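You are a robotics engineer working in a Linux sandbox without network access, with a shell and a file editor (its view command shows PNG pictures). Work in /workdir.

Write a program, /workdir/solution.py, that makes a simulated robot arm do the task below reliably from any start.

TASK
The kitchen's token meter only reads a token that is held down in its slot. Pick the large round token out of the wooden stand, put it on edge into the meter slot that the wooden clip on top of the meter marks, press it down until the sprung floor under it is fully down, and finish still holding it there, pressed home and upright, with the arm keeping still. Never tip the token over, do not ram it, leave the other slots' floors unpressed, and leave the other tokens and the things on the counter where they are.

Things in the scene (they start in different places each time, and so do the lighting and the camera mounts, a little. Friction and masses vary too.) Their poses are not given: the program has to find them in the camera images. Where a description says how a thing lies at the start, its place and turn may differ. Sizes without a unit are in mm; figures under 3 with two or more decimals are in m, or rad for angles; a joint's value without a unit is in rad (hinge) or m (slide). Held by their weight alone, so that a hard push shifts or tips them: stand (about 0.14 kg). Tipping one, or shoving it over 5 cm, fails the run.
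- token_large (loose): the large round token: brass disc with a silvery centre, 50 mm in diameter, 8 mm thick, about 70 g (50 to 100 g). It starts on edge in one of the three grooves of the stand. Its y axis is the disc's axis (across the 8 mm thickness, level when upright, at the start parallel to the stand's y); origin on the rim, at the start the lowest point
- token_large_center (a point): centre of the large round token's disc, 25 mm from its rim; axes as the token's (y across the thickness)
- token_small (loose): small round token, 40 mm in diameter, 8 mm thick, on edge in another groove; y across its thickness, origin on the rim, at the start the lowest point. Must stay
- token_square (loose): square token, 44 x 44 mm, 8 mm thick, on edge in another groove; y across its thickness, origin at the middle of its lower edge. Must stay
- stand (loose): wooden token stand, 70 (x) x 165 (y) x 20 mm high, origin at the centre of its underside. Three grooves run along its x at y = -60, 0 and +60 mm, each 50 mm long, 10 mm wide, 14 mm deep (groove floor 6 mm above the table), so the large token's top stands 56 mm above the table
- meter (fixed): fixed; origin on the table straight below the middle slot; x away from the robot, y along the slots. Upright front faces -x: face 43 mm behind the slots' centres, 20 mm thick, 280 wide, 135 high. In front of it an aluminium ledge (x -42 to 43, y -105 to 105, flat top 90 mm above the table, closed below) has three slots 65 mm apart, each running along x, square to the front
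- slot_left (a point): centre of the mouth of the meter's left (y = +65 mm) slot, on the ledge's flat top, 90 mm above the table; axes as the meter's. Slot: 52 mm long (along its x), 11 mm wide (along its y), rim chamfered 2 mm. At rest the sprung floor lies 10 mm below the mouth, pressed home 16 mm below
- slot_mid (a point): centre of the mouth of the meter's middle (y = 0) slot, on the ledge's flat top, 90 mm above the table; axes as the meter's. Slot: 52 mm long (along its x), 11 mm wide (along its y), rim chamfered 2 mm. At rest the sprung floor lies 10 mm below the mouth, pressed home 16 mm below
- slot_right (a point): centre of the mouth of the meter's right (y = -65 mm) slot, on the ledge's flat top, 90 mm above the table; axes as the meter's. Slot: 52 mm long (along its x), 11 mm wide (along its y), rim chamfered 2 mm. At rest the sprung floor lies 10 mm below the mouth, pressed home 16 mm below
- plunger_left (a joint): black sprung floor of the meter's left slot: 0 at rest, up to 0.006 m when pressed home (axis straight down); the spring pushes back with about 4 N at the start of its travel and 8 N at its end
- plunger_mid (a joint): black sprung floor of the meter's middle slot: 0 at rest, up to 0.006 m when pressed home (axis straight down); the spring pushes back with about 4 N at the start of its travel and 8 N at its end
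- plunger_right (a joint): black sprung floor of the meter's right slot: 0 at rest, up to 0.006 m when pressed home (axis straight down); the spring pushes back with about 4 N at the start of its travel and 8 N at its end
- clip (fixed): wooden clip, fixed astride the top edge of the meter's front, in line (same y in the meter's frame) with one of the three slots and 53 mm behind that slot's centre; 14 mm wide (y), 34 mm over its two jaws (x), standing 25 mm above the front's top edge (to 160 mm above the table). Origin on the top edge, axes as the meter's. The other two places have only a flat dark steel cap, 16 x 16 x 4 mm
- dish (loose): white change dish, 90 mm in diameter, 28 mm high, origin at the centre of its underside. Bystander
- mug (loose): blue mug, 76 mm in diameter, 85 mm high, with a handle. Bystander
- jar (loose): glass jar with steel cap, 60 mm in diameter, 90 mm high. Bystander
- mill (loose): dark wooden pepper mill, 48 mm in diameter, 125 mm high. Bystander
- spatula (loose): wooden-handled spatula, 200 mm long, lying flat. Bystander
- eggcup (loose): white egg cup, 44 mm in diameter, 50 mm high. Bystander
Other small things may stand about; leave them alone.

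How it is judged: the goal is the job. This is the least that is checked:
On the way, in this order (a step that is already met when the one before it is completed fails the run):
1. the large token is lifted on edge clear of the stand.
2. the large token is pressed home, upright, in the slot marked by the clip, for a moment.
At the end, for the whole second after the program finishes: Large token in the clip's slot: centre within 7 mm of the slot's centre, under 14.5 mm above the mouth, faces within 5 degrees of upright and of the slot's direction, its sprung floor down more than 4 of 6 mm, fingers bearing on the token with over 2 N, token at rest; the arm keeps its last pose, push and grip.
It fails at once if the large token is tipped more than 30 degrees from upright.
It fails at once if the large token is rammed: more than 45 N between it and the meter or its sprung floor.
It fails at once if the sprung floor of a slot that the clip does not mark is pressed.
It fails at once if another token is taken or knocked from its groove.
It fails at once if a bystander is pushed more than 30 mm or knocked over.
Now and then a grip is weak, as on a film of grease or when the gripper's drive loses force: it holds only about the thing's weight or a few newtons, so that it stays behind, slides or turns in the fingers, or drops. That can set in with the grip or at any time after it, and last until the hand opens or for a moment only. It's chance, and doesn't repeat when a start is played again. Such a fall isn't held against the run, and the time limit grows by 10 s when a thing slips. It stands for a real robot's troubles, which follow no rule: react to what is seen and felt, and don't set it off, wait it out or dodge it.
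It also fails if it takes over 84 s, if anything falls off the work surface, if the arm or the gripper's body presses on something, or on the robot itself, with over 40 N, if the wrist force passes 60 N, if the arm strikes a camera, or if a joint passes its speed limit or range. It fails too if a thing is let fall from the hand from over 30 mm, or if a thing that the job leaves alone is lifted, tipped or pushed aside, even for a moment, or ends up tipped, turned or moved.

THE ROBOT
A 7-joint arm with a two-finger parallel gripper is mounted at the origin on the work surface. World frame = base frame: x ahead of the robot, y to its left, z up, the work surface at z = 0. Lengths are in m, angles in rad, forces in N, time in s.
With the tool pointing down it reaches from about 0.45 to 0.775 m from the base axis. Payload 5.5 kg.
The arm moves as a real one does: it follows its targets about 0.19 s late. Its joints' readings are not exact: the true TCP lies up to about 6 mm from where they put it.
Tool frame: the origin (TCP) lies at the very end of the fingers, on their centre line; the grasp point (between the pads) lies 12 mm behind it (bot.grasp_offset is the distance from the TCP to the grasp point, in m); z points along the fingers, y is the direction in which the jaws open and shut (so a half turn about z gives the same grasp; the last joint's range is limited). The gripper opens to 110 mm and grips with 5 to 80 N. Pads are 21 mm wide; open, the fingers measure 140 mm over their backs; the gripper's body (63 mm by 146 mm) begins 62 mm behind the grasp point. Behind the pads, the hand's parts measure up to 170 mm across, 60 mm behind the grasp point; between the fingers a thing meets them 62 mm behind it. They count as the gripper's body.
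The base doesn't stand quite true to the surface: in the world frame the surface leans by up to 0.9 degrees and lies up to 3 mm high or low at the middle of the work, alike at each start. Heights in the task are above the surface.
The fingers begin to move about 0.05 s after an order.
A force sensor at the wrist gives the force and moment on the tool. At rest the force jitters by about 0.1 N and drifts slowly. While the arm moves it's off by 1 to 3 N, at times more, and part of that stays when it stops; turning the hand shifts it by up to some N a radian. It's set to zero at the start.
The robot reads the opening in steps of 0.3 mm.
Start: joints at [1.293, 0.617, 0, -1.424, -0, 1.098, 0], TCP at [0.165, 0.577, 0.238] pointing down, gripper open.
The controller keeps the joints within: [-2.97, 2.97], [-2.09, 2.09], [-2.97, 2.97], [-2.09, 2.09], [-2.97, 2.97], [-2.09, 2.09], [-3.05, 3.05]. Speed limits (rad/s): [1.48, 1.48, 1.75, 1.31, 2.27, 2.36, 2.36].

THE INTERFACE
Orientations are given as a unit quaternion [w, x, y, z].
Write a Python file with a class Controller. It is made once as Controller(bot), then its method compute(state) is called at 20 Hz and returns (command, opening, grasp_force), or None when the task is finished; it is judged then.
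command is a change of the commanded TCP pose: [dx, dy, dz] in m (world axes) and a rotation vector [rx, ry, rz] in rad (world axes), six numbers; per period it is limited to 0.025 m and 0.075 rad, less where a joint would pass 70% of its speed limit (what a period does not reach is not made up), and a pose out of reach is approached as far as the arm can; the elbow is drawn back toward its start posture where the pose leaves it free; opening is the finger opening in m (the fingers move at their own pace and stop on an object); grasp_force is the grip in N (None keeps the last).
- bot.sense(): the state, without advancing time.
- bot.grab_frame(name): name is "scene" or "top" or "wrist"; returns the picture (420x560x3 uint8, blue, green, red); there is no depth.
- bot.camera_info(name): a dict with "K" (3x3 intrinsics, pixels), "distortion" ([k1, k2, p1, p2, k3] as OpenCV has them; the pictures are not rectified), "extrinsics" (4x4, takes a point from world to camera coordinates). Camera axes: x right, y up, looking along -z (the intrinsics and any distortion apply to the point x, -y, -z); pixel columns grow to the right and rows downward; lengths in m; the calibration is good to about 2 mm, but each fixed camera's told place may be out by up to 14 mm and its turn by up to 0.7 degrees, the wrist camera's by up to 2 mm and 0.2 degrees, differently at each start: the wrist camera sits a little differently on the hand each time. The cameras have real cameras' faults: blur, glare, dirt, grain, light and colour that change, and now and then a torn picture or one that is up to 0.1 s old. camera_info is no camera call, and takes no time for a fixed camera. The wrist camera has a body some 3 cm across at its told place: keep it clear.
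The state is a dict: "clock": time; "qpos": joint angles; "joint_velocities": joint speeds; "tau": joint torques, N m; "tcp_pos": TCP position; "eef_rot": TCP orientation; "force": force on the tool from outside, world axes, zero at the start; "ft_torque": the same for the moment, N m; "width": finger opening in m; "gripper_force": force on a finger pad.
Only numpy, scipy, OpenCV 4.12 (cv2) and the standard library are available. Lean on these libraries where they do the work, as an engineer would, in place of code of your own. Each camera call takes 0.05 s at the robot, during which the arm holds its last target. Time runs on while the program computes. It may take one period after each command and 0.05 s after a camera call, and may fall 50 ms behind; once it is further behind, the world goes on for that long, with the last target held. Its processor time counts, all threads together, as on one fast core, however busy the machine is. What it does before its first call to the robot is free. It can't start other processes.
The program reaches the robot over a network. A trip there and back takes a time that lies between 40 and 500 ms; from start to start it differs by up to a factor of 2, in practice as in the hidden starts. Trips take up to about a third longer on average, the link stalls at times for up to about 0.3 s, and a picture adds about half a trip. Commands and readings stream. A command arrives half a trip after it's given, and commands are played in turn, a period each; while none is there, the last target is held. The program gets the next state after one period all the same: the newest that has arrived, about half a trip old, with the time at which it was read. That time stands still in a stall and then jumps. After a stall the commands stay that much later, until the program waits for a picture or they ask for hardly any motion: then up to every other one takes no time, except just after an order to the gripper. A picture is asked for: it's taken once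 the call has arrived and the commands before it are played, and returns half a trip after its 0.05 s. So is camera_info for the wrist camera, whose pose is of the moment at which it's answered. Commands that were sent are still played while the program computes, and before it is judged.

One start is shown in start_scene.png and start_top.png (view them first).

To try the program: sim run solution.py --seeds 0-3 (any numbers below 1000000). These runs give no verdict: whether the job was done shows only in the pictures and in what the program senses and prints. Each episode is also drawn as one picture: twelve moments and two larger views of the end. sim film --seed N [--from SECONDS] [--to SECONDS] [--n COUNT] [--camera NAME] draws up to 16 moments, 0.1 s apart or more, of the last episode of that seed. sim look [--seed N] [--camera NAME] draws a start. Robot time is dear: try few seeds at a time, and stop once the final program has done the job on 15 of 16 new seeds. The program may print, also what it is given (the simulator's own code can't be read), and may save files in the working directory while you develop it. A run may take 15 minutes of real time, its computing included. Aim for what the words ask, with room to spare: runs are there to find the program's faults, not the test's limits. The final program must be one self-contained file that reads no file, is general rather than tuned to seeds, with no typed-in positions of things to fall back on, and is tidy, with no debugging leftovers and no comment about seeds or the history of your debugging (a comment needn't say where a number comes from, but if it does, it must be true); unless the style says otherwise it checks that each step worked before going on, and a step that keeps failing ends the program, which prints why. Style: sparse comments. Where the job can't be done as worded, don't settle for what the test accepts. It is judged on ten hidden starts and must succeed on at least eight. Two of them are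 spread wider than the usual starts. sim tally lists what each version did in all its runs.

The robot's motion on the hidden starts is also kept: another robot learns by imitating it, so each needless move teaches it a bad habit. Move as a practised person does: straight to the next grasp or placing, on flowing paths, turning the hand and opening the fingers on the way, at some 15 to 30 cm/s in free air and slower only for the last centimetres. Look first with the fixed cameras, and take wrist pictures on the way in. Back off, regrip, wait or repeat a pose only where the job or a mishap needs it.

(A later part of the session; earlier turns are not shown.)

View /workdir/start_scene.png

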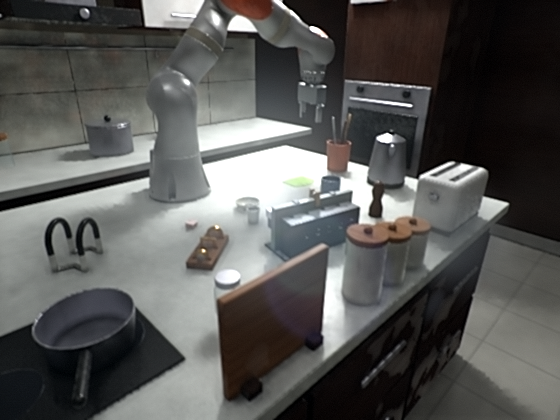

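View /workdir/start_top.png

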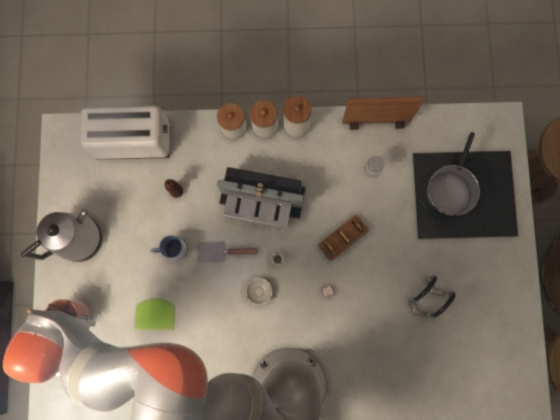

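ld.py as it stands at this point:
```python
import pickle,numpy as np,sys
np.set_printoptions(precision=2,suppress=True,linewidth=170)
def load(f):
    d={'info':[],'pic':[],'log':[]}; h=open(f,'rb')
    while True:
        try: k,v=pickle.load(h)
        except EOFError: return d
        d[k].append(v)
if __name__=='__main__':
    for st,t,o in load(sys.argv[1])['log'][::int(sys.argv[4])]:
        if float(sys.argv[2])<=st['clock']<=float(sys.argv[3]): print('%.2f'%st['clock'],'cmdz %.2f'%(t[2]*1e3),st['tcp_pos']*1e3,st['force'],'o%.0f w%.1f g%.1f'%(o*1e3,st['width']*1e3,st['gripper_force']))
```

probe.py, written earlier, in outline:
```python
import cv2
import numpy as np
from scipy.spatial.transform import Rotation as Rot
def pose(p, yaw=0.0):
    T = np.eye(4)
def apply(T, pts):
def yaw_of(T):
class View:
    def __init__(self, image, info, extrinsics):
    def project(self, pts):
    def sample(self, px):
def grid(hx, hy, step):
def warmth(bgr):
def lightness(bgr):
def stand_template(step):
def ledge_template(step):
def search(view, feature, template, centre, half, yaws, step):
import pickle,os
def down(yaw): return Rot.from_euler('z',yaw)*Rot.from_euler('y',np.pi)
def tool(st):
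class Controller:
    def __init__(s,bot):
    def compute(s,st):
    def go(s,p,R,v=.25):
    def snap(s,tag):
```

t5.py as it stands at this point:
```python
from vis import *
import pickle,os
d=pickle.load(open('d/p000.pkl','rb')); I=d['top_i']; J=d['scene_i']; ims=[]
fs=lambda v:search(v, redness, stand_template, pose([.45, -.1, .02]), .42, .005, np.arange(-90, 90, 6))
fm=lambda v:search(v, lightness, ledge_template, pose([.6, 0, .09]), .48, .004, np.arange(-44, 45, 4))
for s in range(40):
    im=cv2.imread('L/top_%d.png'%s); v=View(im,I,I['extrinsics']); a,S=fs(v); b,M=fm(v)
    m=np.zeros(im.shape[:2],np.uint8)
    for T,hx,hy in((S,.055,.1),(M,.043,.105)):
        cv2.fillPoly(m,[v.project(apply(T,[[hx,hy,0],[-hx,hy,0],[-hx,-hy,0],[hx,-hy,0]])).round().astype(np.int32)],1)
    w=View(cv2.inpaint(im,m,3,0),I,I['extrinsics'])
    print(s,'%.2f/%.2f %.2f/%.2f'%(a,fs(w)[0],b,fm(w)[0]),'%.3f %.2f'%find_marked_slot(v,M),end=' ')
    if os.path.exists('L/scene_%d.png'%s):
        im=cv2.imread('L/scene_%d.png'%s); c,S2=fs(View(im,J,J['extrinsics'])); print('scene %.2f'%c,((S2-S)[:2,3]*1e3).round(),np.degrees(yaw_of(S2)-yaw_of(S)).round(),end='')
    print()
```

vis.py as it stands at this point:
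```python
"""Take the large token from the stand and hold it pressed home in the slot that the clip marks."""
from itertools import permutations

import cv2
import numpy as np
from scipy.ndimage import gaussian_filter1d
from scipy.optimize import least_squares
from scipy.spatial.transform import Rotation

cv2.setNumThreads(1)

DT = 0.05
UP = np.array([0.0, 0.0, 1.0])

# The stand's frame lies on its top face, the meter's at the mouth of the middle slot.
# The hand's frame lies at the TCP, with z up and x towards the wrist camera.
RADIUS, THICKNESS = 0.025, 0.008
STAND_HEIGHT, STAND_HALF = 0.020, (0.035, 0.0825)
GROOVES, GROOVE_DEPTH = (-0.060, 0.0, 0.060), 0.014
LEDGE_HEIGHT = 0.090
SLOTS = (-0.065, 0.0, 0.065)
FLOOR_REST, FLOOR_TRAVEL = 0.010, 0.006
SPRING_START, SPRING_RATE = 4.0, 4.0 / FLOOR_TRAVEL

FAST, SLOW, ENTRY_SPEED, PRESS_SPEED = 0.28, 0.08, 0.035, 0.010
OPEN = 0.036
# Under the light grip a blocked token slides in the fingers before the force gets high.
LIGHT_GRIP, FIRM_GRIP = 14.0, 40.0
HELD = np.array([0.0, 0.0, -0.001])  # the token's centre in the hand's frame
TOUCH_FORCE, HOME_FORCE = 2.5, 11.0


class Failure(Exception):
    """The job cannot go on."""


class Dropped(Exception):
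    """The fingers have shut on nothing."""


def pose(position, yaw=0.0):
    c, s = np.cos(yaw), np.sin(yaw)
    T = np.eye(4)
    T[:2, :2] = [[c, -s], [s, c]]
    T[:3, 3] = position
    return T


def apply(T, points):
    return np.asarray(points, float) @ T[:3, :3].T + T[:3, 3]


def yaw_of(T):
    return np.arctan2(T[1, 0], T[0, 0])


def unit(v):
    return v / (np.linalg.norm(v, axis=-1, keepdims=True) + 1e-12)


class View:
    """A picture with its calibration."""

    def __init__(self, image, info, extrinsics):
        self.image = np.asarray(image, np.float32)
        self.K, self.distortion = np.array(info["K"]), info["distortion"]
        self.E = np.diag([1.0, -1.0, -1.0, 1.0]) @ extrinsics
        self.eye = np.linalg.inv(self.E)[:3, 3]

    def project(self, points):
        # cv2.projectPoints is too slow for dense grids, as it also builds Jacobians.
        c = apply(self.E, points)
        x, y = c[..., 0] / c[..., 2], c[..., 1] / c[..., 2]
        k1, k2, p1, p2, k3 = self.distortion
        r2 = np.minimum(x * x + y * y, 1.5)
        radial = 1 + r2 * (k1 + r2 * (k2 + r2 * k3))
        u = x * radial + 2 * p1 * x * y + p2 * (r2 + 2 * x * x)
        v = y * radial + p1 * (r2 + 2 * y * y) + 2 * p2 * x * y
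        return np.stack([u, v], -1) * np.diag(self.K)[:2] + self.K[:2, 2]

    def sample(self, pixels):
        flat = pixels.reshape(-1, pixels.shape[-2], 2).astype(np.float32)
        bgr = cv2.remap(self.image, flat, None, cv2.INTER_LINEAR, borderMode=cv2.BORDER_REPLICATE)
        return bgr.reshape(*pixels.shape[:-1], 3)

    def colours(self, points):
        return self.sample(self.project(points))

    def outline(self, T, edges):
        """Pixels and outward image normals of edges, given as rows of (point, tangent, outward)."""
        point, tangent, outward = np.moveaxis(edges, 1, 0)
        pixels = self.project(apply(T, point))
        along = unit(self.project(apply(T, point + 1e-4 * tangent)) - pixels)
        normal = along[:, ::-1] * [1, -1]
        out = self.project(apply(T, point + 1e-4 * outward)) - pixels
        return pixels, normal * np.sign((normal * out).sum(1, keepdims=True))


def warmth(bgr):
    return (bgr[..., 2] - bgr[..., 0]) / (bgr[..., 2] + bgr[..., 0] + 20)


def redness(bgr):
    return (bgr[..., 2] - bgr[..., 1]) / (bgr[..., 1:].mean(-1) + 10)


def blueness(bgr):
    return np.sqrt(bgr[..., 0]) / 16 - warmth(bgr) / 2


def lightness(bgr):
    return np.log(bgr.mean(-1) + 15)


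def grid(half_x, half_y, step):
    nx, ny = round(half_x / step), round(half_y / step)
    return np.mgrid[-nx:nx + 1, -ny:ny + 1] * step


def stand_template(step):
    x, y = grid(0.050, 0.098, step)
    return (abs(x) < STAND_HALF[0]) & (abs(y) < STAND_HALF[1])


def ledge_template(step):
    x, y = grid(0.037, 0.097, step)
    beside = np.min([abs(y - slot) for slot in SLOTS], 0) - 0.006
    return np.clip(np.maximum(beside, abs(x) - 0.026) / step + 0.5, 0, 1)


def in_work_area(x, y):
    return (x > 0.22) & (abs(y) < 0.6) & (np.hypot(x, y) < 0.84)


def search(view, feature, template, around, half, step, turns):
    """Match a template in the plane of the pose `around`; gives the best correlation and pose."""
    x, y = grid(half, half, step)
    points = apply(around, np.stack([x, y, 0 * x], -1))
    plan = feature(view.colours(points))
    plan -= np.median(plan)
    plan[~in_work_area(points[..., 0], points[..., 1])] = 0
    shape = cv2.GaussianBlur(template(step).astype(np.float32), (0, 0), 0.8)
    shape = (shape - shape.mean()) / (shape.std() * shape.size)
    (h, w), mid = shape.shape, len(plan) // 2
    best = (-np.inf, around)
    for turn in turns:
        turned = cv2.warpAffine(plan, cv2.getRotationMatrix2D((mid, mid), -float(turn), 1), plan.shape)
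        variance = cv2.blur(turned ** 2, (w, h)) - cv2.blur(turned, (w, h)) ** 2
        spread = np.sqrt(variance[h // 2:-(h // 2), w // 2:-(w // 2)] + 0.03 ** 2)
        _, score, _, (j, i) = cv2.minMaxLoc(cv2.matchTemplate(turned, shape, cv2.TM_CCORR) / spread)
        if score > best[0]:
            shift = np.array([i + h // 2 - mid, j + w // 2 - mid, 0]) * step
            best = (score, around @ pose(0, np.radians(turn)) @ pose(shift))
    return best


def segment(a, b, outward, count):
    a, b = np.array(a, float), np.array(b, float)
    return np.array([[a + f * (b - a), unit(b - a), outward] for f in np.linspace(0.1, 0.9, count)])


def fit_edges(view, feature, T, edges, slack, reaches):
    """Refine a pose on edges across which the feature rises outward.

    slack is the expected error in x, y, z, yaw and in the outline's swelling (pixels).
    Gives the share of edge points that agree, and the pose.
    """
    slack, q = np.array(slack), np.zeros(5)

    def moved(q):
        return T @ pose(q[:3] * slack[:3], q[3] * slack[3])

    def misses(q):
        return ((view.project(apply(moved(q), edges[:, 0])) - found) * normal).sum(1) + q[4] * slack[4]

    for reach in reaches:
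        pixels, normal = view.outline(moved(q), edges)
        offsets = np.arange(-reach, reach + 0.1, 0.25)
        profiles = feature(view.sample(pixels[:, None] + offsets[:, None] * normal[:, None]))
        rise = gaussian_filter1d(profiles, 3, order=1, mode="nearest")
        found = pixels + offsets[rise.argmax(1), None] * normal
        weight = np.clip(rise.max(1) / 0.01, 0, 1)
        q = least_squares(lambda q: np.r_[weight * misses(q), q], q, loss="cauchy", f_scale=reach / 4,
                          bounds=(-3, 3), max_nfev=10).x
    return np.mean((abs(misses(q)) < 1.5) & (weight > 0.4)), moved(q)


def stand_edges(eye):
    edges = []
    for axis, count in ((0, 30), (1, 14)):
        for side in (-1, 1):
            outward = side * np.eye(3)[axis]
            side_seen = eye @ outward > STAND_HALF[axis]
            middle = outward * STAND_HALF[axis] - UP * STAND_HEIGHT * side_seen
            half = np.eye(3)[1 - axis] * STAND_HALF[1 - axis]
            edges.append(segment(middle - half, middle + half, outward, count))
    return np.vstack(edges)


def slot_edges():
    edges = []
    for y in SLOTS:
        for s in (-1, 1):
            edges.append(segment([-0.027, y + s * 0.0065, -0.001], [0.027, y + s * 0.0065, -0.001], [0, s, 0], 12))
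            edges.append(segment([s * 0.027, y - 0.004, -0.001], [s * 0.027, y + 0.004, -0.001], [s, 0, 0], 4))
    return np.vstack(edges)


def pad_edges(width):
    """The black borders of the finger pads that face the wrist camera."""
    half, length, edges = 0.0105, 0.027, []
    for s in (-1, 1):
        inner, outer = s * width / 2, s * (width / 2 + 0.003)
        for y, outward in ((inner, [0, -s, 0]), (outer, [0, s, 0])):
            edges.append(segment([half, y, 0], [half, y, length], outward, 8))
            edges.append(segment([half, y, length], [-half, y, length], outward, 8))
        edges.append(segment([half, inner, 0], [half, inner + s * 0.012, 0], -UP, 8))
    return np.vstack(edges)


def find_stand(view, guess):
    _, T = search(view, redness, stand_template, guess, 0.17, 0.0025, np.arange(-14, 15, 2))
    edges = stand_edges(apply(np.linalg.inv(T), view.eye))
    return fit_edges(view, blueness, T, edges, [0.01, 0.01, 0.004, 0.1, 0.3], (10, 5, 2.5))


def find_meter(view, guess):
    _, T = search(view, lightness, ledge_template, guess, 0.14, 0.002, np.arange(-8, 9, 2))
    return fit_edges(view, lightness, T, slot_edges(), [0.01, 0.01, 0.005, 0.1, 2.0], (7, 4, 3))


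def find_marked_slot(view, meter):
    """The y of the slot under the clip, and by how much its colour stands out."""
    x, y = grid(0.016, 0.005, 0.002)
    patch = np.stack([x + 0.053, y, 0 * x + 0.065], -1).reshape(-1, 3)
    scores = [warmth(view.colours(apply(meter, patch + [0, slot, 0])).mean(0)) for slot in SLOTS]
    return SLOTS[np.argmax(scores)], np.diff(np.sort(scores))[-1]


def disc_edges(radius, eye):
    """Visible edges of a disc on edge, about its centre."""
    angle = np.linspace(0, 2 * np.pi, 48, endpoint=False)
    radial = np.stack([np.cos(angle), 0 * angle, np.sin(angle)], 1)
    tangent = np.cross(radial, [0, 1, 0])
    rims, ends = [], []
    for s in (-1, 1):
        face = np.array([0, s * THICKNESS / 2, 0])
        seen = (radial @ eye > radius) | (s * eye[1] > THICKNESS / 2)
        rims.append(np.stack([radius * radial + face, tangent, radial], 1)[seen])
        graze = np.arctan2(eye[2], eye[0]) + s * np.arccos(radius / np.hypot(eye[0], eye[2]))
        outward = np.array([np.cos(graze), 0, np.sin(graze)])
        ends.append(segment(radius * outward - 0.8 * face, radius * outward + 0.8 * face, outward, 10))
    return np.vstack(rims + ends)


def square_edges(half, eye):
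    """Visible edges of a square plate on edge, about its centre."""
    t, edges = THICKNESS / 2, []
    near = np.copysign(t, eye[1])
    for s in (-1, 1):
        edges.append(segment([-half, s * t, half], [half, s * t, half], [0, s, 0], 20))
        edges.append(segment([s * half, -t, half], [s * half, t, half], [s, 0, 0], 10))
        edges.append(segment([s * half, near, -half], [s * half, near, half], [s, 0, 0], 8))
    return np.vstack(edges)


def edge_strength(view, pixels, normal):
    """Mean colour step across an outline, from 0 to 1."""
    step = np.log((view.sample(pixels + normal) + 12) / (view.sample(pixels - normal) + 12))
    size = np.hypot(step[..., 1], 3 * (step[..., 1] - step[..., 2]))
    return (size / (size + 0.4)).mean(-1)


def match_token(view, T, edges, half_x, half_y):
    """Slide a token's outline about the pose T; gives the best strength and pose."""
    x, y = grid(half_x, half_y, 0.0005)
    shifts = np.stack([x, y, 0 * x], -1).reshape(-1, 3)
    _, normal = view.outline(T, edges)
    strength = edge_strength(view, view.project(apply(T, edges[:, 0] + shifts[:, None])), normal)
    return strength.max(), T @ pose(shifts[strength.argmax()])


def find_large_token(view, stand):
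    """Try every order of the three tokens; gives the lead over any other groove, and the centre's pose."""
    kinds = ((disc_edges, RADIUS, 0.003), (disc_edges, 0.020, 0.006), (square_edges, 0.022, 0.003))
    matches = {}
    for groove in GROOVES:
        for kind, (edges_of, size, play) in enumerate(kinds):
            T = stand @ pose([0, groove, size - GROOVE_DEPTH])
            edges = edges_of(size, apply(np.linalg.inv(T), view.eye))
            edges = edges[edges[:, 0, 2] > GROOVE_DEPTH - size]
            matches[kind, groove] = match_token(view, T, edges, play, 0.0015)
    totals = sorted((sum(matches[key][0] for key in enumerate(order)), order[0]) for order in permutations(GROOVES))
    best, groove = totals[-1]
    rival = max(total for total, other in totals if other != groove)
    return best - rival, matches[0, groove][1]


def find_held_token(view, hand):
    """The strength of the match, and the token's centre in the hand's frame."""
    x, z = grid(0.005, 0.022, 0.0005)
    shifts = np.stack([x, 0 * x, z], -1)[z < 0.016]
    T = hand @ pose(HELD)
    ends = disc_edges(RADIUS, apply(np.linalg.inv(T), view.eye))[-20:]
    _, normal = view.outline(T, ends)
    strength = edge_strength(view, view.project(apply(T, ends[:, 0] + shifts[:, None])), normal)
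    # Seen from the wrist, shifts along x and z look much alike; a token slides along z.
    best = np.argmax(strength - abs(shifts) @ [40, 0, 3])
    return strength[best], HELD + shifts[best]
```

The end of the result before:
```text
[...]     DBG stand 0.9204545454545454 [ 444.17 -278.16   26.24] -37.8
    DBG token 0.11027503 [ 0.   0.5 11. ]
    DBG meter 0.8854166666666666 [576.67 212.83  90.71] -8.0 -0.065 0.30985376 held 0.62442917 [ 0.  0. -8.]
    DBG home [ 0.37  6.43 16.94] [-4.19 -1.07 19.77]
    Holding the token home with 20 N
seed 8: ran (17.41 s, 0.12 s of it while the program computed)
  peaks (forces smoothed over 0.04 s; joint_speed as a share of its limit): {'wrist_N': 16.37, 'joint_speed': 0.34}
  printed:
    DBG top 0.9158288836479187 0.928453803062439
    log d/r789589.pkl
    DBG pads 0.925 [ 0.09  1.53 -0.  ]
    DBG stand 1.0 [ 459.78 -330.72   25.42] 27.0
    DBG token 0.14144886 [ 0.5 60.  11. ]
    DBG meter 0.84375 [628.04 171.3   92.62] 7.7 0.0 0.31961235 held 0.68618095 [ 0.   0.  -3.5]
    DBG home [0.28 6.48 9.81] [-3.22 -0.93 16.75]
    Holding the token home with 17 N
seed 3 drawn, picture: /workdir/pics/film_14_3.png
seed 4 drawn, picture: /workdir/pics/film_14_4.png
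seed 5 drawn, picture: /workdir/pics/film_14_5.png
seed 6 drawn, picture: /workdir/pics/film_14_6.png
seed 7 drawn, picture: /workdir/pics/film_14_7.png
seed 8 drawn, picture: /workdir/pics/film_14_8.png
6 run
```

```bash
cd /workdir; python3 -c "
from ld import *; import cv2
im=[]
for f,ks in(('823532',[1]),('464503',[1]),('281234',[1]),('803396',[1,2,3,4]),('410752',[1]),('789589',[1])):
    d=load('d/r%s.pkl'%f); im+=[cv2.resize(d['pic'][k][1][80:280,180:500],None,fx=2,fy=2,interpolation=2) for k in ks]
cv2.imwrite('m0.png',np.vstack([np.hstack(im[i:i+3]) for i in(0,3,6)]))"; python3 ld.py d/r803396.pkl 9.5 13 2;  python3 ld.py d/r410752.pkl 7.5 20 2
```

View /workdir/m0.png

View /workdir/pics/film_14_6.png

```text
9.53 cmdz 41.57 [ 481.11 -339.15  138.84] [ 0.38 -1.89  0.84] o36 w36.0 g0.0
9.59 cmdz 39.22 [ 484.68 -337.67  127.7 ] [ 1.54 -1.9   0.79] o36 w36.0 g0.0
9.68 cmdz 38.72 [ 489.01 -335.76  111.8 ] [ 1.11 -1.23 -0.07] o36 w36.0 g0.0
9.78 cmdz 38.70 [ 492.57 -334.02   94.1 ] [ 1.47 -1.57  0.24] o36 w36.0 g0.0
9.90 cmdz 38.70 [ 494.72 -333.07   75.28] [1.01 0.13 0.08] o0 w36.0 g0.0
9.99 cmdz 38.70 [ 495.25 -332.77   63.36] [ 0.19 -1.66 -1.36] o0 w36.0 g0.0
10.07 cmdz 38.70 [ 495.42 -332.65   54.58] [ 0.73 -0.91  0.28] o0 w36.0 g0.0
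10.18 cmdz 38.70 [ 495.45 -332.57   46.86] [ 1.38 -1.91 -0.42] o0 w36.0 g0.0
10.28 cmdz 38.70 [ 495.45 -332.53   41.96] [ 0.88 -1.74 -0.32] o0 w36.0 g0.0
10.38 cmdz 38.70 [ 495.48 -332.53   39.9 ] [ 0.39 -1.91 -0.51] o0 w36.0 g0.0
10.48 cmdz 38.70 [ 495.5  -332.55   39.11] [ 0.78 -1.35  0.05] o0 w34.5 g0.0
10.58 cmdz 38.76 [ 495.52 -332.55   38.84] [ 0.68 -1.3   0.83] o0 w7.9 g1.4
10.69 cmdz 39.71 [ 495.54 -332.57   38.78] [ 0.27 -1.52  2.31] o0 w7.9 g14.0
10.79 cmdz 43.00 [ 495.54 -332.58   38.76] [ 0.85 -2.09  1.19] o0 w7.9 g10.5
10.89 cmdz 49.51 [ 495.54 -332.58   38.72] [ 0.72 -1.82  0.5 ] o0 w7.9 g1.7
10.99 cmdz 60.84 [ 495.53 -332.57   38.71] [ 0.63 -1.8   0.48] o0 w7.9 g1.6
11.13 cmdz 78.84 [ 495.53 -332.57   38.7 ] [ 0.66 -1.89  0.46] o0 w7.9 g1.6
11.20 cmdz 103.10 [ 495.53 -332.58   38.71] [ 0.78 -1.89  0.4 ] o0 w7.9 g1.6
11.30 cmdz 128.58 [ 495.53 -332.57   38.72] [ 0.65 -1.85  0.16] o0 w7.9 g1.6
11.39 cmdz 147.80 [ 495.5  -332.54   38.91] [ 0.53 -1.7  -0.13] o0 w7.9 g1.6
11.46 cmdz 157.43 [ 495.49 -332.54   39.52] [ 0.57 -1.59  0.15] o0 w7.9 g1.6
11.56 cmdz 159.88 [ 495.47 -332.52   41.92] [ 0.8  -1.82 -0.24] o0 w7.9 g1.6
11.71 cmdz 160.00 [ 495.46 -332.5    51.01] [ 2.48 -1.81 -0.88] o0 w7.9 g1.6
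11.82 cmdz 160.00 [ 495.5  -332.51   65.38] [ 2.15 -2.47 -0.68] o0 w4.3 g0.0
11.93 cmdz 160.07 [ 495.66 -332.57   84.1 ] [ 1.97 -2.5  -0.74] o36 w0.6 g0.0
11.99 cmdz 160.52 [ 496.02 -332.31   99.12] [ 0.08 -3.97  0.17] o36 w0.6 g0.0
12.09 cmdz 161.58 [ 497.68 -330.08  122.  ] [ 0.24 -2.99  2.09] o36 w0.6 g0.0
12.19 cmdz 163.15 [ 502.28 -322.77  140.55] [ 0.13 -3.15  2.51] o36 w0.6 g0.0
12.22 cmdz 164.77 [ 504.65 -318.86  145.15] [-0.12 -2.92  2.2 ] o36 w0.6 g0.0
12.43 cmdz 165.96 [ 526.85 -279.56  158.13] [ 0.22 -2.25  0.91] o36 w0.6 g0.0
12.53 cmdz 166.55 [ 538.36 -256.61  159.37] [1.68 2.23 0.19] o36 w9.5 g0.0
12.59 cmdz 166.69 [ 542.62 -247.33  159.67] [ 3.47 -0.26  0.48] o36 w26.8 g0.0
12.67 cmdz 166.70 [ 544.89 -241.58  159.92] [ 0.99 -0.46  0.34] o36 w34.2 g0.0
12.77 cmdz 166.70 [ 543.88 -241.04  160.27] [ 2.01 -0.34  0.05] o36 w35.7 g0.0
12.91 cmdz 166.70 [ 533.07 -252.87  161.43] [ 1.96 -0.62 -0.09] o36 w36.0 g0.0
7.56 cmdz 39.07 [ 448.91 -253.07  148.98] [-0.21 -0.49  1.87] o36 w36.0 g0.0
7.67 cmdz 38.28 [ 448.14 -259.16  135.98] [0.11 0.35 0.15] o36 w36.0 g0.0
7.78 cmdz 38.24 [ 446.95 -266.41  118.32] [ 0.61 -1.19 -0.29] o36 w36.0 g0.0
7.92 cmdz 38.24 [ 445.45 -274.12   91.66] [-0.67 -1.85 -0.1 ] o0 w36.0 g0.0
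8.02 cmdz 38.24 [ 444.9  -276.51   75.27] [-1.15 -2.37  0.5 ] o0 w36.0 g0.0
8.11 cmdz 38.24 [ 444.65 -277.35   62.87] [-0.75 -1.36 -1.16] o0 w36.0 g0.0
8.21 cmdz 38.24 [ 444.53 -277.65   52.46] [-0.8  -1.   -0.91] o0 w36.0 g0.0
8.28 cmdz 38.24 [ 444.47 -277.71   46.81] [-0.35 -2.02 -0.86] o0 w36.0 g0.0
8.38 cmdz 38.24 [ 444.43 -277.73   41.98] [-0.85 -1.31 -1.27] o0 w36.0 g0.0
8.53 cmdz 38.24 [ 444.44 -277.74   39.14] [-0.85 -1.25 -0.14] o0 w36.0 g0.0
8.62 cmdz 38.24 [ 444.45 -277.75   38.57] [-0.76 -1.41  0.25] o0 w24.4 g0.0
8.69 cmdz 38.30 [ 444.47 -277.75   38.39] [-0.7  -1.28  1.2 ] o0 w7.9 g14.0
8.79 cmdz 39.25 [ 444.5  -277.76   38.33] [-1.31 -0.99  3.42] o0 w7.9 g14.0
8.88 cmdz 42.54 [ 444.5  -277.76   38.32] [-1.4  -1.01  3.79] o0 w7.9 g14.0
8.98 cmdz 49.05 [ 444.5  -277.76   38.31] [-1.36 -0.88  3.91] o0 w7.9 g14.0
9.09 cmdz 60.38 [ 444.5  -277.75   38.31] [-1.43 -0.85  3.92] o0 w7.9 g14.0
9.19 cmdz 78.38 [ 444.51 -277.76   38.31] [-1.38 -0.84  3.88] o0 w7.9 g14.0
9.28 cmdz 102.64 [ 444.51 -277.76   38.31] [-1.32 -0.89  3.88] o0 w7.9 g14.0
9.38 cmdz 128.19 [ 444.51 -277.75   38.31] [-1.4  -0.87  3.72] o0 w7.9 g14.0
9.53 cmdz 147.57 [ 444.46 -277.73   38.52] [-0.92 -1.48 -0.94] o0 w7.9 g9.1
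9.60 cmdz 157.35 [ 444.44 -277.72   39.32] [-1.   -0.72 -0.79] o0 w7.9 g6.1
9.69 cmdz 159.87 [ 444.42 -277.71   41.77] [-0.76 -1.22 -1.35] o0 w7.9 g6.0
9.79 cmdz 160.00 [ 444.41 -277.69   47.16] [-0.75 -0.8  -2.13] o0 w7.9 g14.0
9.93 cmdz 160.00 [ 444.44 -277.71   61.18] [-0.25 -2.6  -2.44] o0 w7.9 g14.0
10.03 cmdz 160.00 [ 444.61 -277.72   78.46] [-1.28  0.32 -2.69] o0 w7.9 g14.0
10.12 cmdz 160.00 [ 445.11 -277.45  100.62] [-0.17 -1.21 -1.63] o0 w7.9 g14.0
10.21 cmdz 160.00 [ 446.53 -275.65  119.78] [-2.09 -2.02 -0.59] o0 w7.9 g14.0
10.31 cmdz 160.00 [ 450.91 -269.04  138.93] [-2.42 -1.56 -0.06] o0 w7.9 g14.0
10.40 cmdz 160.00 [ 458.34 -257.17  150.27] [-2.87 -5.29  2.48] o0 w7.9 g14.0
10.50 cmdz 160.00 [ 469.27 -238.71  156.39] [-0.44 -3.39  0.87] o0 w7.9 g14.0
10.62 cmdz 160.00 [ 483.89 -211.5   159.02] [-2.35 -2.87  1.87] o0 w7.9 g14.0
10.72 cmdz 160.00 [ 495.41 -187.22  159.64] [-3.1  -0.29  0.78] o0 w7.9 g14.0
10.82 cmdz 160.00 [ 505.12 -163.89  159.85] [-1.65 -0.42  0.08] o0 w7.9 g14.0
10.92 cmdz 160.00 [ 514.5  -137.72  159.92] [-0.25 -1.1  -1.63] o0 w7.9 g14.0
10.97 cmdz 160.00 [ 518.69 -124.41  159.94] [ 1.16 -0.34 -2.73] o0 w7.9 g14.0
11.06 cmdz 160.00 [525.47 -99.73 159.95] [ 0.66  0.48 -0.69] o0 w7.9 g14.0
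11.16 cmdz 160.00 [531.51 -72.45 159.96] [-1.12 -1.1  -2.47] o0 w7.9 g14.0
11.31 cmdz 160.00 [537.9  -31.02 159.97] [-1.35 -2.77 -0.57] o0 w7.9 g14.0
11.36 cmdz 160.00 [539.32 -17.11 159.97] [-0.42 -0.55 -0.77] o0 w7.9 g14.0
11.37 cmdz 160.00 [539.53 -14.79 159.97] [-0.96  0.35 -2.35] o0 w7.9 g14.0
11.62 cmdz 160.00 [540.93  57.37 159.97] [-1.32 -1.11  0.8 ] o0 w7.9 g14.0
11.72 cmdz 160.00 [538.98  85.25 159.97] [-0.63 -1.93 -0.43] o0 w7.9 g14.0
11.82 cmdz 160.00 [536.07 110.36 159.97] [-0.29 -2.08 -2.14] o0 w7.9 g14.0
11.92 cmdz 160.00 [532.78 131.48 159.98] [-0.29  0.59  0.09] o0 w7.9 g14.0
12.91 cmdz 159.62 [524.03 174.97 159.97] [-0.27 -1.03 -0.64] o0 w7.9 g14.0
12.94 cmdz 157.72 [524.02 174.97 159.97] [-0.33 -1.11 -0.71] o0 w7.9 g14.0
13.04 cmdz 153.83 [524.02 174.98 159.97] [-0.3  -1.06 -0.73] o0 w7.9 g14.0
13.25 cmdz 148.94 [524.02 174.98 159.97] [-0.26 -1.11 -0.67] o0 w7.9 g14.0
13.32 cmdz 143.26 [524.02 174.97 159.97] [-0.15 -1.11 -0.75] o0 w7.9 g14.0
13.41 cmdz 136.45 [524.03 174.97 159.98] [-0.24 -1.18 -0.67] o0 w7.9 g14.0
13.51 cmdz 129.79 [524.05 174.95 159.97] [-0.34 -1.16 -0.68] o0 w7.9 g14.0
13.69 cmdz 124.79 [526.46 173.55 159.09] [-0.9  -1.54 -1.06] o0 w7.9 g14.0
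13.76 cmdz 121.06 [529.13 171.96 158.1 ] [-0.84 -1.43 -0.51] o0 w7.9 g14.0
13.86 cmdz 117.88 [536.56 167.56 155.36] [-1.12 -0.65 -1.59] o0 w7.9 g14.0
13.92 cmdz 115.61 [542.41 164.05 153.12] [ 0.02 -1.59 -1.44] o0 w7.9 g14.0
14.02 cmdz 114.25 [552.8  157.72 148.45] [-0.07 -1.97 -1.16] o0 w7.9 g14.0
14.17 cmdz 113.37 [563.35 151.17 139.54] [ 0.46 -1.9  -0.07] o0 w7.9 g14.0
14.27 cmdz 112.86 [566.06 149.42 133.12] [-0.51 -1.46 -0.81] o0 w7.9 g14.0
14.39 cmdz 112.71 [567.17 148.78 126.48] [ 0.01 -0.61 -1.18] o0 w7.9 g14.0
14.49 cmdz 112.71 [567.46 148.56 122.33] [-0.88 -1.6  -1.29] o0 w7.9 g14.0
14.56 cmdz 112.71 [567.52 148.51 120.21] [-0.12 -0.9  -1.6 ] o0 w7.9 g14.0
14.66 cmdz 111.71 [567.58 148.48 117.72] [-0.75 -0.92 -1.26] o0 w7.9 g14.0
14.75 cmdz 110.71 [567.59 148.47 115.92] [-0.64 -1.18 -1.02] o0 w7.9 g14.0
14.85 cmdz 109.71 [567.6  148.47 114.52] [ 0.06 -1.28 -0.59] o0 w7.9 g14.0
14.93 cmdz 108.71 [567.62 148.48 113.76] [-0.99 -1.33  3.51] o0 w7.9 g14.0
15.03 cmdz 107.71 [567.64 148.48 113.23] [-1.2  -1.55  3.25] o0 w7.9 g14.0
15.14 cmdz 107.07 [567.65 148.48 112.96] [-1.08 -1.49  3.35] o0 w7.9 g14.0
15.24 cmdz 107.07 [567.65 148.48 112.87] [-1.2  -1.59  3.56] o0 w7.9 g14.0
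15.36 cmdz 107.07 [567.66 148.48 112.46] [-1.21 -1.71  4.04] o0 w7.9 g14.0
15.46 cmdz 107.07 [567.66 148.48 111.7 ] [-1.37 -1.36  4.25] o0 w7.9 g14.0
15.59 cmdz 107.07 [567.67 148.47 110.72] [-1.98 -1.78  5.12] o0 w7.9 g14.0
15.68 cmdz 107.07 [567.67 148.48 110.11] [-1.75 -1.84  5.29] o0 w7.9 g14.0
15.78 cmdz 107.07 [567.69 148.49 109.24] [-1.1  -1.47  6.01] o0 w7.9 g40.0
15.87 cmdz 107.07 [567.7  148.5  108.39] [-1.8  -1.12  6.68] o0 w7.9 g40.0
15.97 cmdz 107.07 [567.73 148.5  107.77] [-2.66 -1.83 12.68] o0 w7.9 g40.0
16.09 cmdz 107.07 [567.8  148.53 107.67] [-3.89 -2.18 17.51] o0 w7.9 g40.0
16.19 cmdz 107.07 [567.82 148.53 107.65] [-4.17 -2.02 18.35] o0 w7.9 g40.0
16.27 cmdz 107.07 [567.82 148.53 107.64] [-4.32 -2.12 18.72] o0 w7.9 g40.0
16.37 cmdz 107.07 [567.82 148.53 107.64] [-4.35 -2.12 18.99] o0 w7.9 g40.0
16.46 cmdz 107.07 [567.82 148.53 107.64] [-4.47 -2.18 19.06] o0 w7.9 g40.0
16.55 cmdz 107.07 [567.82 148.54 107.64] [-4.35 -2.09 19.04] o0 w7.9 g40.0
16.65 cmdz 107.07 [567.82 148.53 107.64] [-4.34 -2.15 19.15] o0 w7.9 g40.0
16.77 cmdz 107.07 [567.82 148.53 107.64] [-4.4  -2.18 19.04] o0 w7.9 g40.0
```

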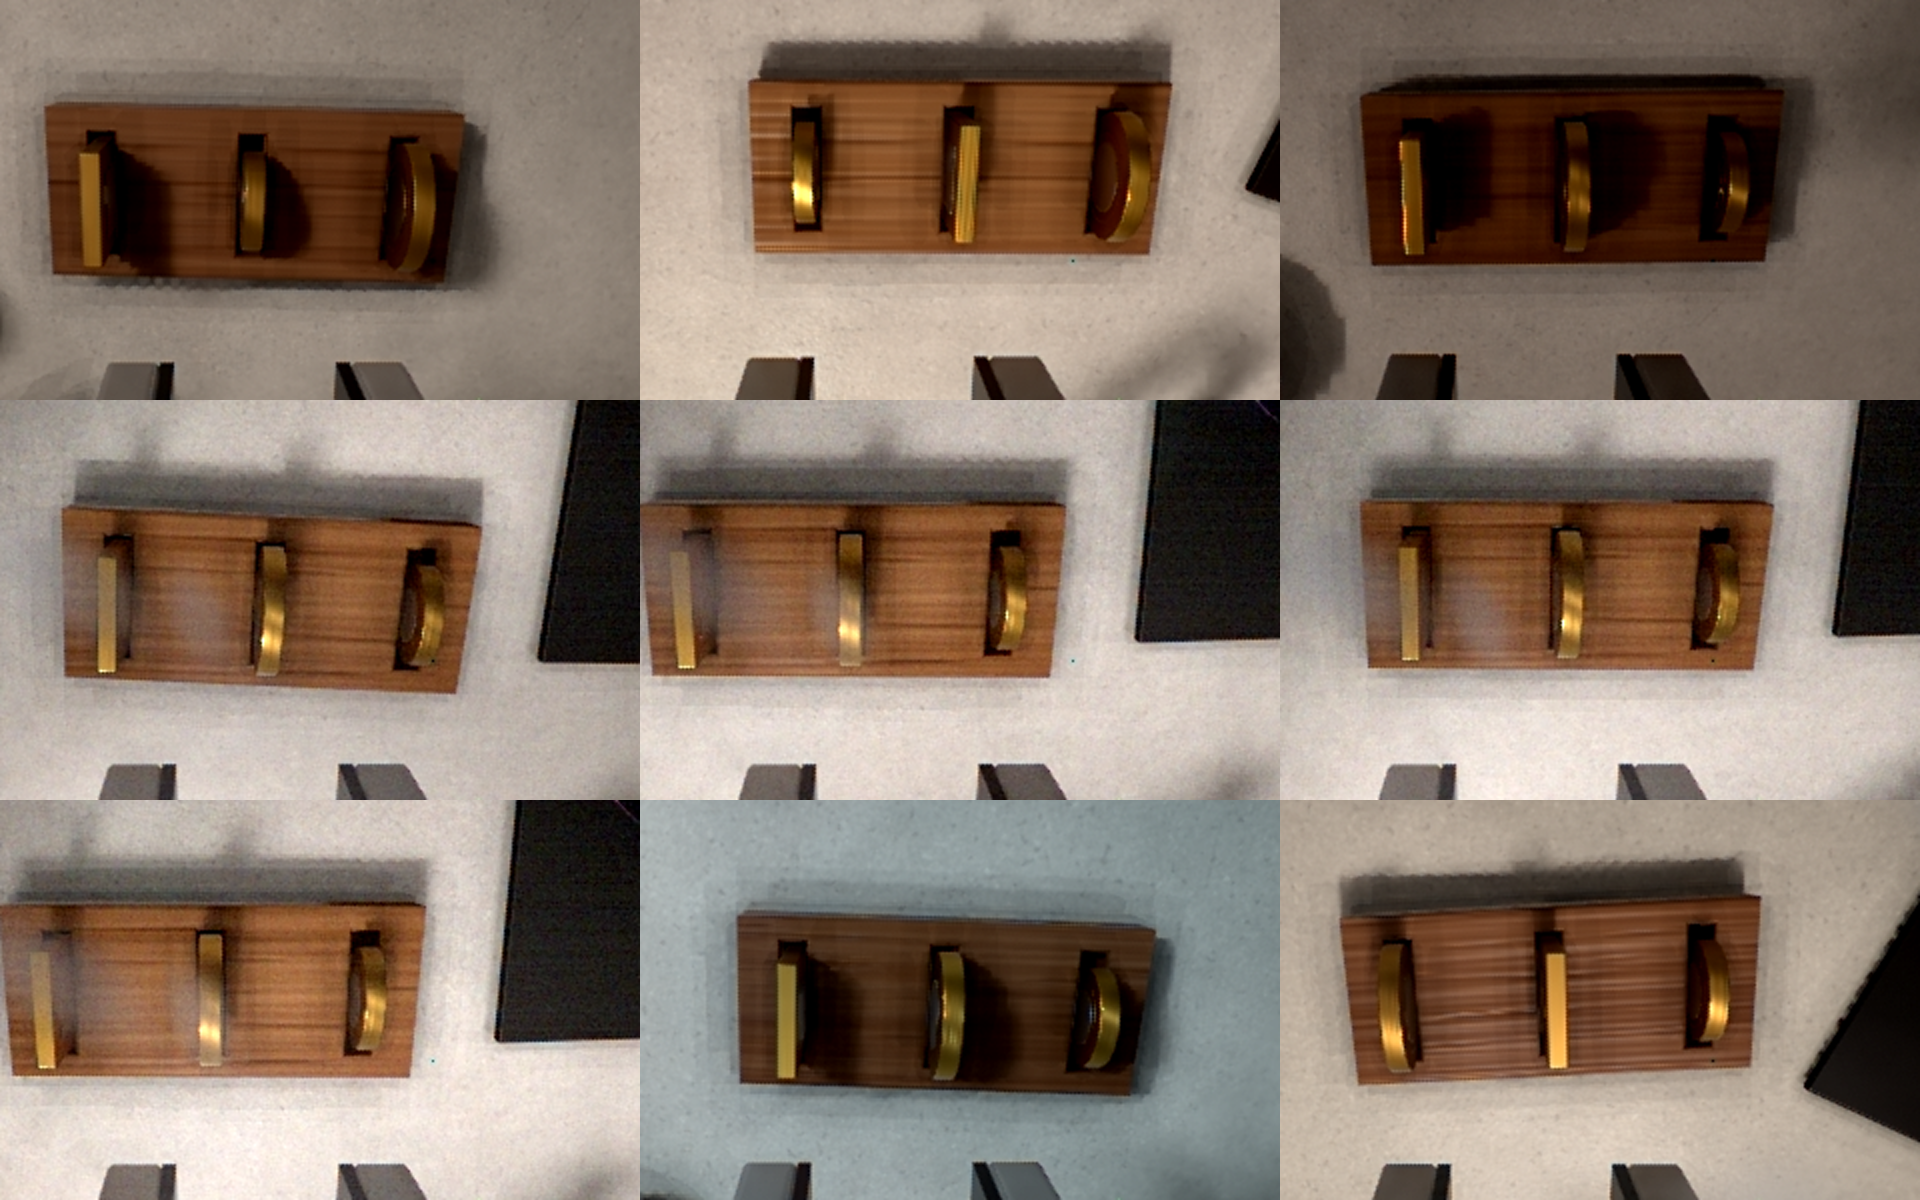

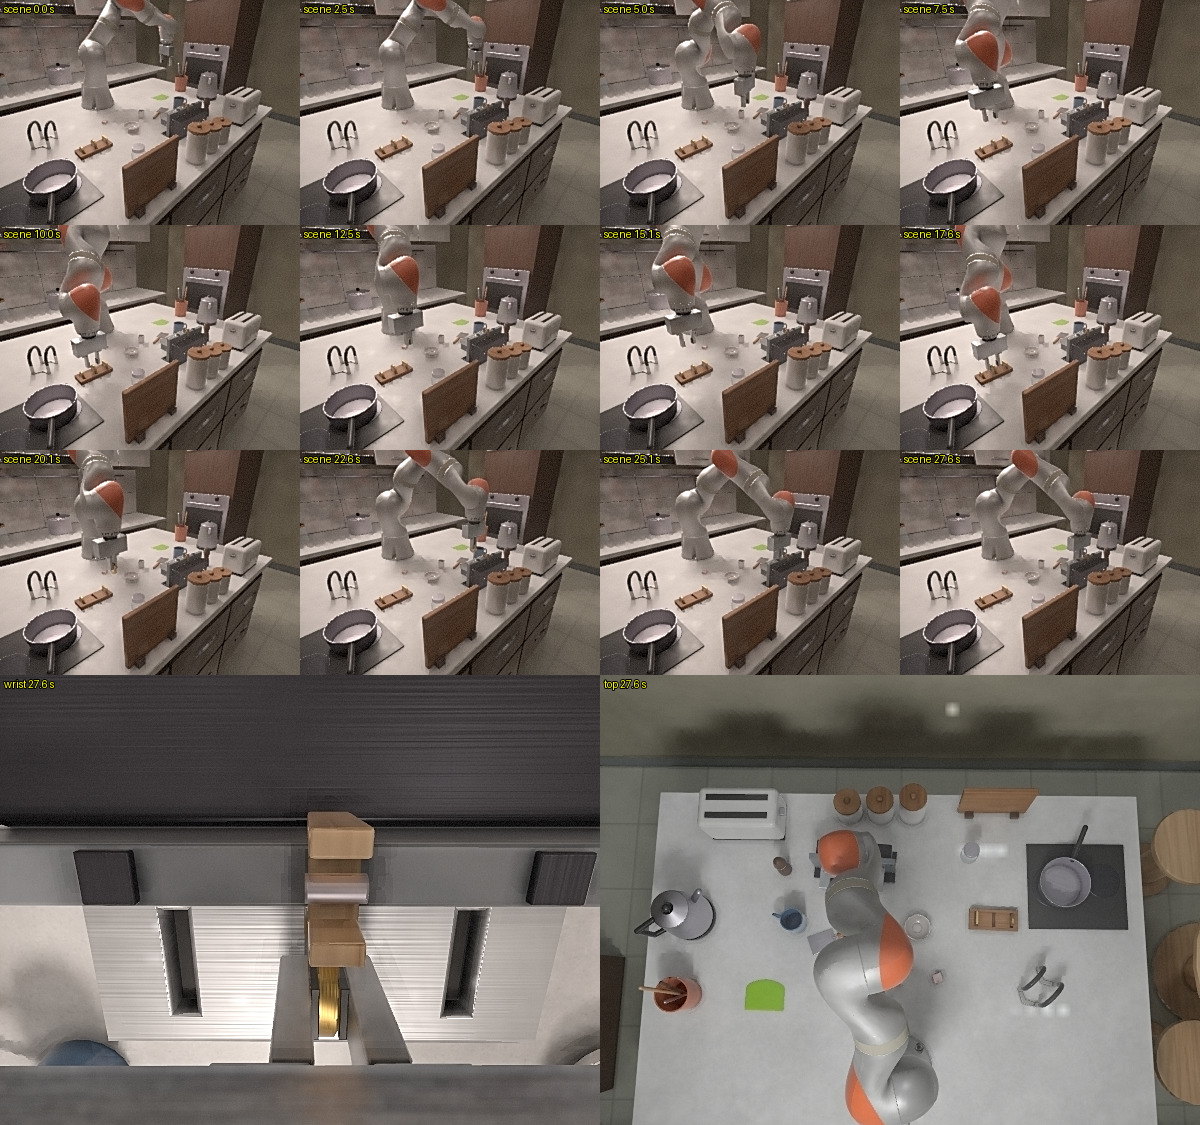

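```bash
cd /workdir; python3 - <<'E'
s=open('vis.py').read()
a=s.index('def disc_edges'); b=s.index('def find_held_token')
s=s[:a]+'''def disc_edges(radius, eye):
    """The sides and the ends of a disc's visible rim, about its centre."""
    angle = np.arctan2(eye[2], eye[0]) + np.linspace(-1, 1, 18) * np.arccos(radius / np.hypot(eye[0], eye[2]))
    radial = np.stack([np.cos(angle), 0 * angle, np.sin(angle)], 1)
    face = np.array([0, THICKNESS / 2, 0])
    sides = [[radius * r + s * face, np.cross(r, unit(face)), s * unit(face)] for r in radial[1:-1] for s in (-1, 1)]
    ends = [segment(radius * r - 0.8 * face, radius * r + 0.8 * face, r, 10) for r in radial[[0, -1]]]
    return np.array(sides), np.vstack(ends)


def square_edges(half, _eye):
    """The sides and the ends of a square plate's upper edge, about its centre."""
    t = THICKNESS / 2
    sides = [segment([-half, s * t, half], [half, s * t, half], [0, s, 0], 16) for s in (-1, 1)]
    ends = [segment([s * half, -0.8 * t, half], [s * half, 0.8 * t, half], [s, 0, 0], 10) for s in (-1, 1)]
    return np.vstack(sides), np.vstack(ends)


def colours_across(view, T, edges, shifts):
    """The colours just inside and just outside an outline, for each shift of it."""
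    _, normal = view.outline(T, edges)
    pixels = view.project(apply(T, edges[:, 0] + shifts[:, None]))
    return view.sample(pixels - 1.3 * normal), view.sample(pixels + 1.3 * normal)


def match_token(view, T, edges_of, size, play):
    """Slide the outline of a token's brass rim about the pose T; gives the best strength and pose."""
    x, y = grid(play, 0.002, 0.0005)
    shifts = np.stack([x, y, 0 * x], -1).reshape(-1, 3)
    edges = np.vstack(edges_of(size, apply(np.linalg.inv(T), view.eye)))
    inside, outside = colours_across(view, T, edges, shifts)
    strength = np.tanh((brassiness(inside) - brassiness(outside)) / SC).mean(1)
    return strength.max(), T @ pose(shifts[strength.argmax()])


def find_large_token(view, stand):
    """Try every order of the tokens; gives the large one's lead over other grooves, strength and pose."""
    kinds = ((disc_edges, RADIUS, 0.003), (disc_edges, 0.020, 0.006), (square_edges, 0.022, 0.003))
    matches = {(kind, y): match_token(view, stand @ pose([0, y, size - GROOVE_DEPTH]), edges_of, size, play)
               for kind, (edges_of, size, play) in enumerate(kinds) for y in GROOVES}
    totals = [(sum(matches[key][0] for key in enumerate(order)), order[0]) for order in permutations(GROOVES)]
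    best, groove = max(totals)
    rival = max(total for total, other in totals if other != groove)
    return best - rival, *matches[0, groove]


def find_held_token(view, hand):
    """The strength of the match, and the token's centre in the hand's frame."""
    x, z = grid(0.005, 0.023, 0.0005)
    shifts = np.stack([x, 0 * x, z], -1)[z < 0.016]
    _, ends = disc_edges(RADIUS, apply(np.linalg.inv(hand), view.eye))
    inside, outside = colours_across(view, hand, ends, shifts)
    step = np.log((outside + 12) / (inside + 12))
    strength = np.tanh(np.linalg.norm(step, axis=-1) / 1.2).mean(1)
    # Seen from the wrist, shifts along x and z look much alike; a token slides along z.
    best = np.argmax(strength - abs(shifts) @ [40, 0, 3])
    return strength[best], shifts[best]
'''
s=s.replace('''def lightness(''','''SC=.15
def brassiness(bgr):
    return bgr @ [-0.55, 1.0, -0.45] / (bgr.mean(-1) + 25)


def lightness(''')
s=s.replace("(bgr[..., 1:].mean(-1) + 10)","(bgr[..., 1:].mean(-1) + 40)")
open('vis.py','w').write(s)
E
cat > t6.py <<'E'
import vis,glob,pickle
from vis import *
from ld import load
from probe import tool
D=[]
def add(im,st,I,mount,S0,name):
    H=tool(st)@np.diag([-1.,1,-1,1])
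    a,C=fit_edges(View(im,I,mount),lightness,np.eye(4),pad_edges(st['width']),[1e-3,1.2e-3,1e-5,1e-5,.5],(7,3,2))
    v=View(im,I,mount@C@np.linalg.inv(H))
    if S0 is None: S0=H@pose([.02,-.02,0]); S0=pose([*S0[:2,3],.02],yaw_of(S0))
    a,S=find_stand(v,S0); D.append((name,a,v,S))
for f in sorted(glob.glob('d/s*.pkl')):
    d=pickle.load(open(f,'rb'))
    for k in(1,2,4):
        _,im,st,I,st2=d['pics'][k]; mount=I['extrinsics']@tool(st2)@np.diag([-1.,1,-1,1]); add(im,st2,I,mount,d['S'],f)
for f in sorted(glob.glob('d/r*.pkl')):
    for n,im,st in load(f)['pic']:
        if n=='wrist' and st['width']>.03: add(im,st,I,mount,None,f)
print(' '.join('%5.2f'%d[1] for d in D))
F={'ratio':vis.brassiness,'logG':lambda c:np.log(c[...,1]+12)/4,
 'log1':lambda c:np.log(c+12)@[-.3,1,-.6],'log2':lambda c:np.log(c+12)@[-.2,1,-.6],'log3':lambda c:np.log(c+12)@[-.3,1,-.7]}
for n,f in F.items():
  for sc in(.08,.2):
    vis.brassiness=f; vis.SC=sc; R=[find_large_token(v,S) for _,_,v,S in D]
    print(n,sc); print(' '.join('%s%.2f'%('RML'[round((np.linalg.inv(d[3])@r[2])[1,3]/.06)+1],r[0]) for r,d in zip(R,D))); print(' '.join('%5.2f'%r[1] for r in R))
E
python3 t6.py; python3 t5.py | awk '{printf "%s %s %s| ", $1,$2,$7}'
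```

```text
 1.00  1.00  1.00  0.76  0.93  1.00  0.94  0.92  1.00  1.00  0.99  0.90  0.90  1.00  1.00  1.00  1.00  1.00  1.00  1.00  1.00  1.00
ratio 0.08
L0.34 L0.34 L0.11 R0.10 R0.45 R0.10 R0.72 R0.40 R0.15 R0.24 R0.44 M0.24 M0.14 R0.43 R0.13 R0.31 L0.40 M0.19 M0.37 M0.19 M0.46 R0.21
 0.80  0.83  0.87  0.30  0.29  0.57  0.50  0.60  0.72  0.52  0.71  0.75  0.90  0.79  0.76  0.76  0.87  0.82  0.76  0.81  0.74  0.83
ratio 0.2
L0.25 L0.31 L0.12 R0.00 R0.40 R0.15 R0.49 R0.25 R0.16 R0.27 R0.34 M0.25 M0.19 R0.34 R0.09 R0.25 L0.31 M0.16 M0.25 M0.15 M0.30 R0.14
 0.50  0.53  0.56  0.17  0.23  0.45  0.30  0.31  0.42  0.39  0.54  0.62  0.69  0.56  0.46  0.45  0.58  0.51  0.48  0.49  0.44  0.64
logG 0.08
L0.59 L0.48 L0.22 R0.05 R0.62 R0.53 R0.83 R0.67 R0.21 R0.51 R0.55 M0.50 M0.27 R0.64 R0.34 R0.45 L0.46 M0.38 M0.44 M0.46 M0.41 R0.57
 0.83  0.84  0.87  0.15  0.33  0.81  0.45  0.67  0.84  0.76  0.84  0.95  0.98  0.61  0.89  0.89  0.86  0.86  0.83  0.85  0.81  0.82
logG 0.2
L0.42 L0.37 L0.22 R0.02 R0.56 R0.54 R0.75 R0.54 R0.24 R0.53 R0.54 M0.49 M0.33 R0.55 R0.33 R0.37 L0.51 M0.29 M0.37 M0.34 M0.35 R0.56
 0.54  0.53  0.59  0.07  0.26  0.63  0.29  0.46  0.57  0.60  0.68  0.82  0.87  0.48  0.65  0.67  0.65  0.65  0.62  0.63  0.60  0.66
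log1 0.08
L0.37 L0.33 L0.10 R0.27 R0.44 R0.13 R0.83 R0.49 R0.11 R0.16 R0.48 M0.15 M0.11 R0.48 R0.08 R0.28 L0.26 M0.20 M0.41 M0.25 M0.44 R0.24
 0.87  0.91  0.94  0.41  0.31  0.65  0.64  0.69  0.84  0.61  0.84  0.84  0.97  0.87  0.83  0.85  0.97  0.94  0.89  0.93  0.87  0.92
log1 0.2
L0.33 L0.34 L0.16 R0.10 R0.52 R0.14 R0.63 R0.31 R0.16 R0.22 R0.37 M0.30 M0.19 R0.45 R0.11 R0.29 L0.33 M0.21 M0.40 M0.21 M0.41 R0.19
 0.62  0.65  0.69  0.29  0.29  0.59  0.40  0.41  0.55  0.53  0.71  0.77  0.87  0.70  0.56  0.58  0.77  0.71  0.67  0.69  0.63  0.80
log2 0.08
L0.44 L0.35 L0.10 R0.32 R0.41 R0.13 R0.83 R0.63 R0.12 R0.19 R0.45 M0.14 M0.16 R0.53 R0.20 R0.34 L0.31 M0.26 M0.41 M0.39 M0.40 R0.25
 0.92  0.96  0.97  0.41  0.30  0.65  0.59  0.73  0.91  0.62  0.86  0.84  0.99  0.85  0.93  0.93  0.98  0.97  0.94  0.94  0.92  0.92
log2 0.2
L0.46 L0.41 L0.18 R0.12 R0.52 R0.14 R0.80 R0.50 R0.19 R0.21 R0.41 M0.31 M0.26 R0.53 R0.22 R0.37 L0.32 M0.28 M0.42 M0.34 M0.42 R0.17
 0.72  0.73  0.79  0.29  0.28  0.60  0.42  0.52  0.70  0.53  0.76  0.78  0.93  0.71  0.73  0.77  0.82  0.79  0.74  0.77  0.71  0.82
log3 0.08
L0.36 L0.33 L0.11 R0.21 R0.35 R0.12 R0.76 R0.35 R0.11 R0.08 R0.28 M0.14 M0.15 R0.43 R0.06 R0.29 L0.29 M0.19 M0.41 M0.17 M0.44 R0.16
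 0.82  0.86  0.91  0.41  0.30  0.61  0.55  0.57  0.73  0.53  0.69  0.74  0.93  0.84  0.73  0.76  0.94  0.88  0.84  0.86  0.78  0.82
log3 0.2
L0.26 L0.27 L0.12 R0.05 R0.45 R0.10 R0.48 R0.16 R0.10 R0.20 R0.31 M0.21 M0.20 R0.39 R0.02 R0.22 L0.31 M0.18 M0.28 M0.13 M0.34 R0.15
 0.54  0.58  0.61  0.29  0.27  0.53  0.33  0.30  0.44  0.46  0.63  0.69  0.77  0.67  0.46  0.46  0.68  0.61  0.59  0.57  0.50  0.72
0 0.89/0.32 0.76| 1 0.94/0.38 | 2 0.93/0.39 | 3 0.91/0.46 | 4 0.88/0.68 | 5 0.93/0.52 | 6 0.91/0.37 0.77| 7 0.91/0.41 | 8 0.91/0.66 | 9 0.92/0.38 0.77| 10 0.94/0.38 | 11 0.89/0.34 0.74| 12 0.93/0.39 | 13 0.90/0.36 | 14 0.87/0.35 0.60| 15 0.93/0.38 | 16 0.93/0.47 | 17 0.87/0.34 | 18 0.92/0.38 | 19 0.90/0.45 | 20 0.94/0.37 0.72| 21 0.93/0.40 | 22 0.93/0.38 | 23 0.84/0.71 0.80| 24 0.91/0.36 | 25 0.89/0.39 | 26 0.93/0.36 | 27 0.92/0.52 | 28 0.91/0.38 | 29 0.93/0.40 | 30 0.92/0.38 | 31 0.92/0.39 | 32 0.91/0.64 0.67| 33 0.91/0.39 | 34 0.93/0.38 | 35 0.91/0.38 | 36 0.87/0.37 0.80| 37 0.91/0.72 | 38 0.91/0.51 | 39 0.57/0.39 0.85|
```

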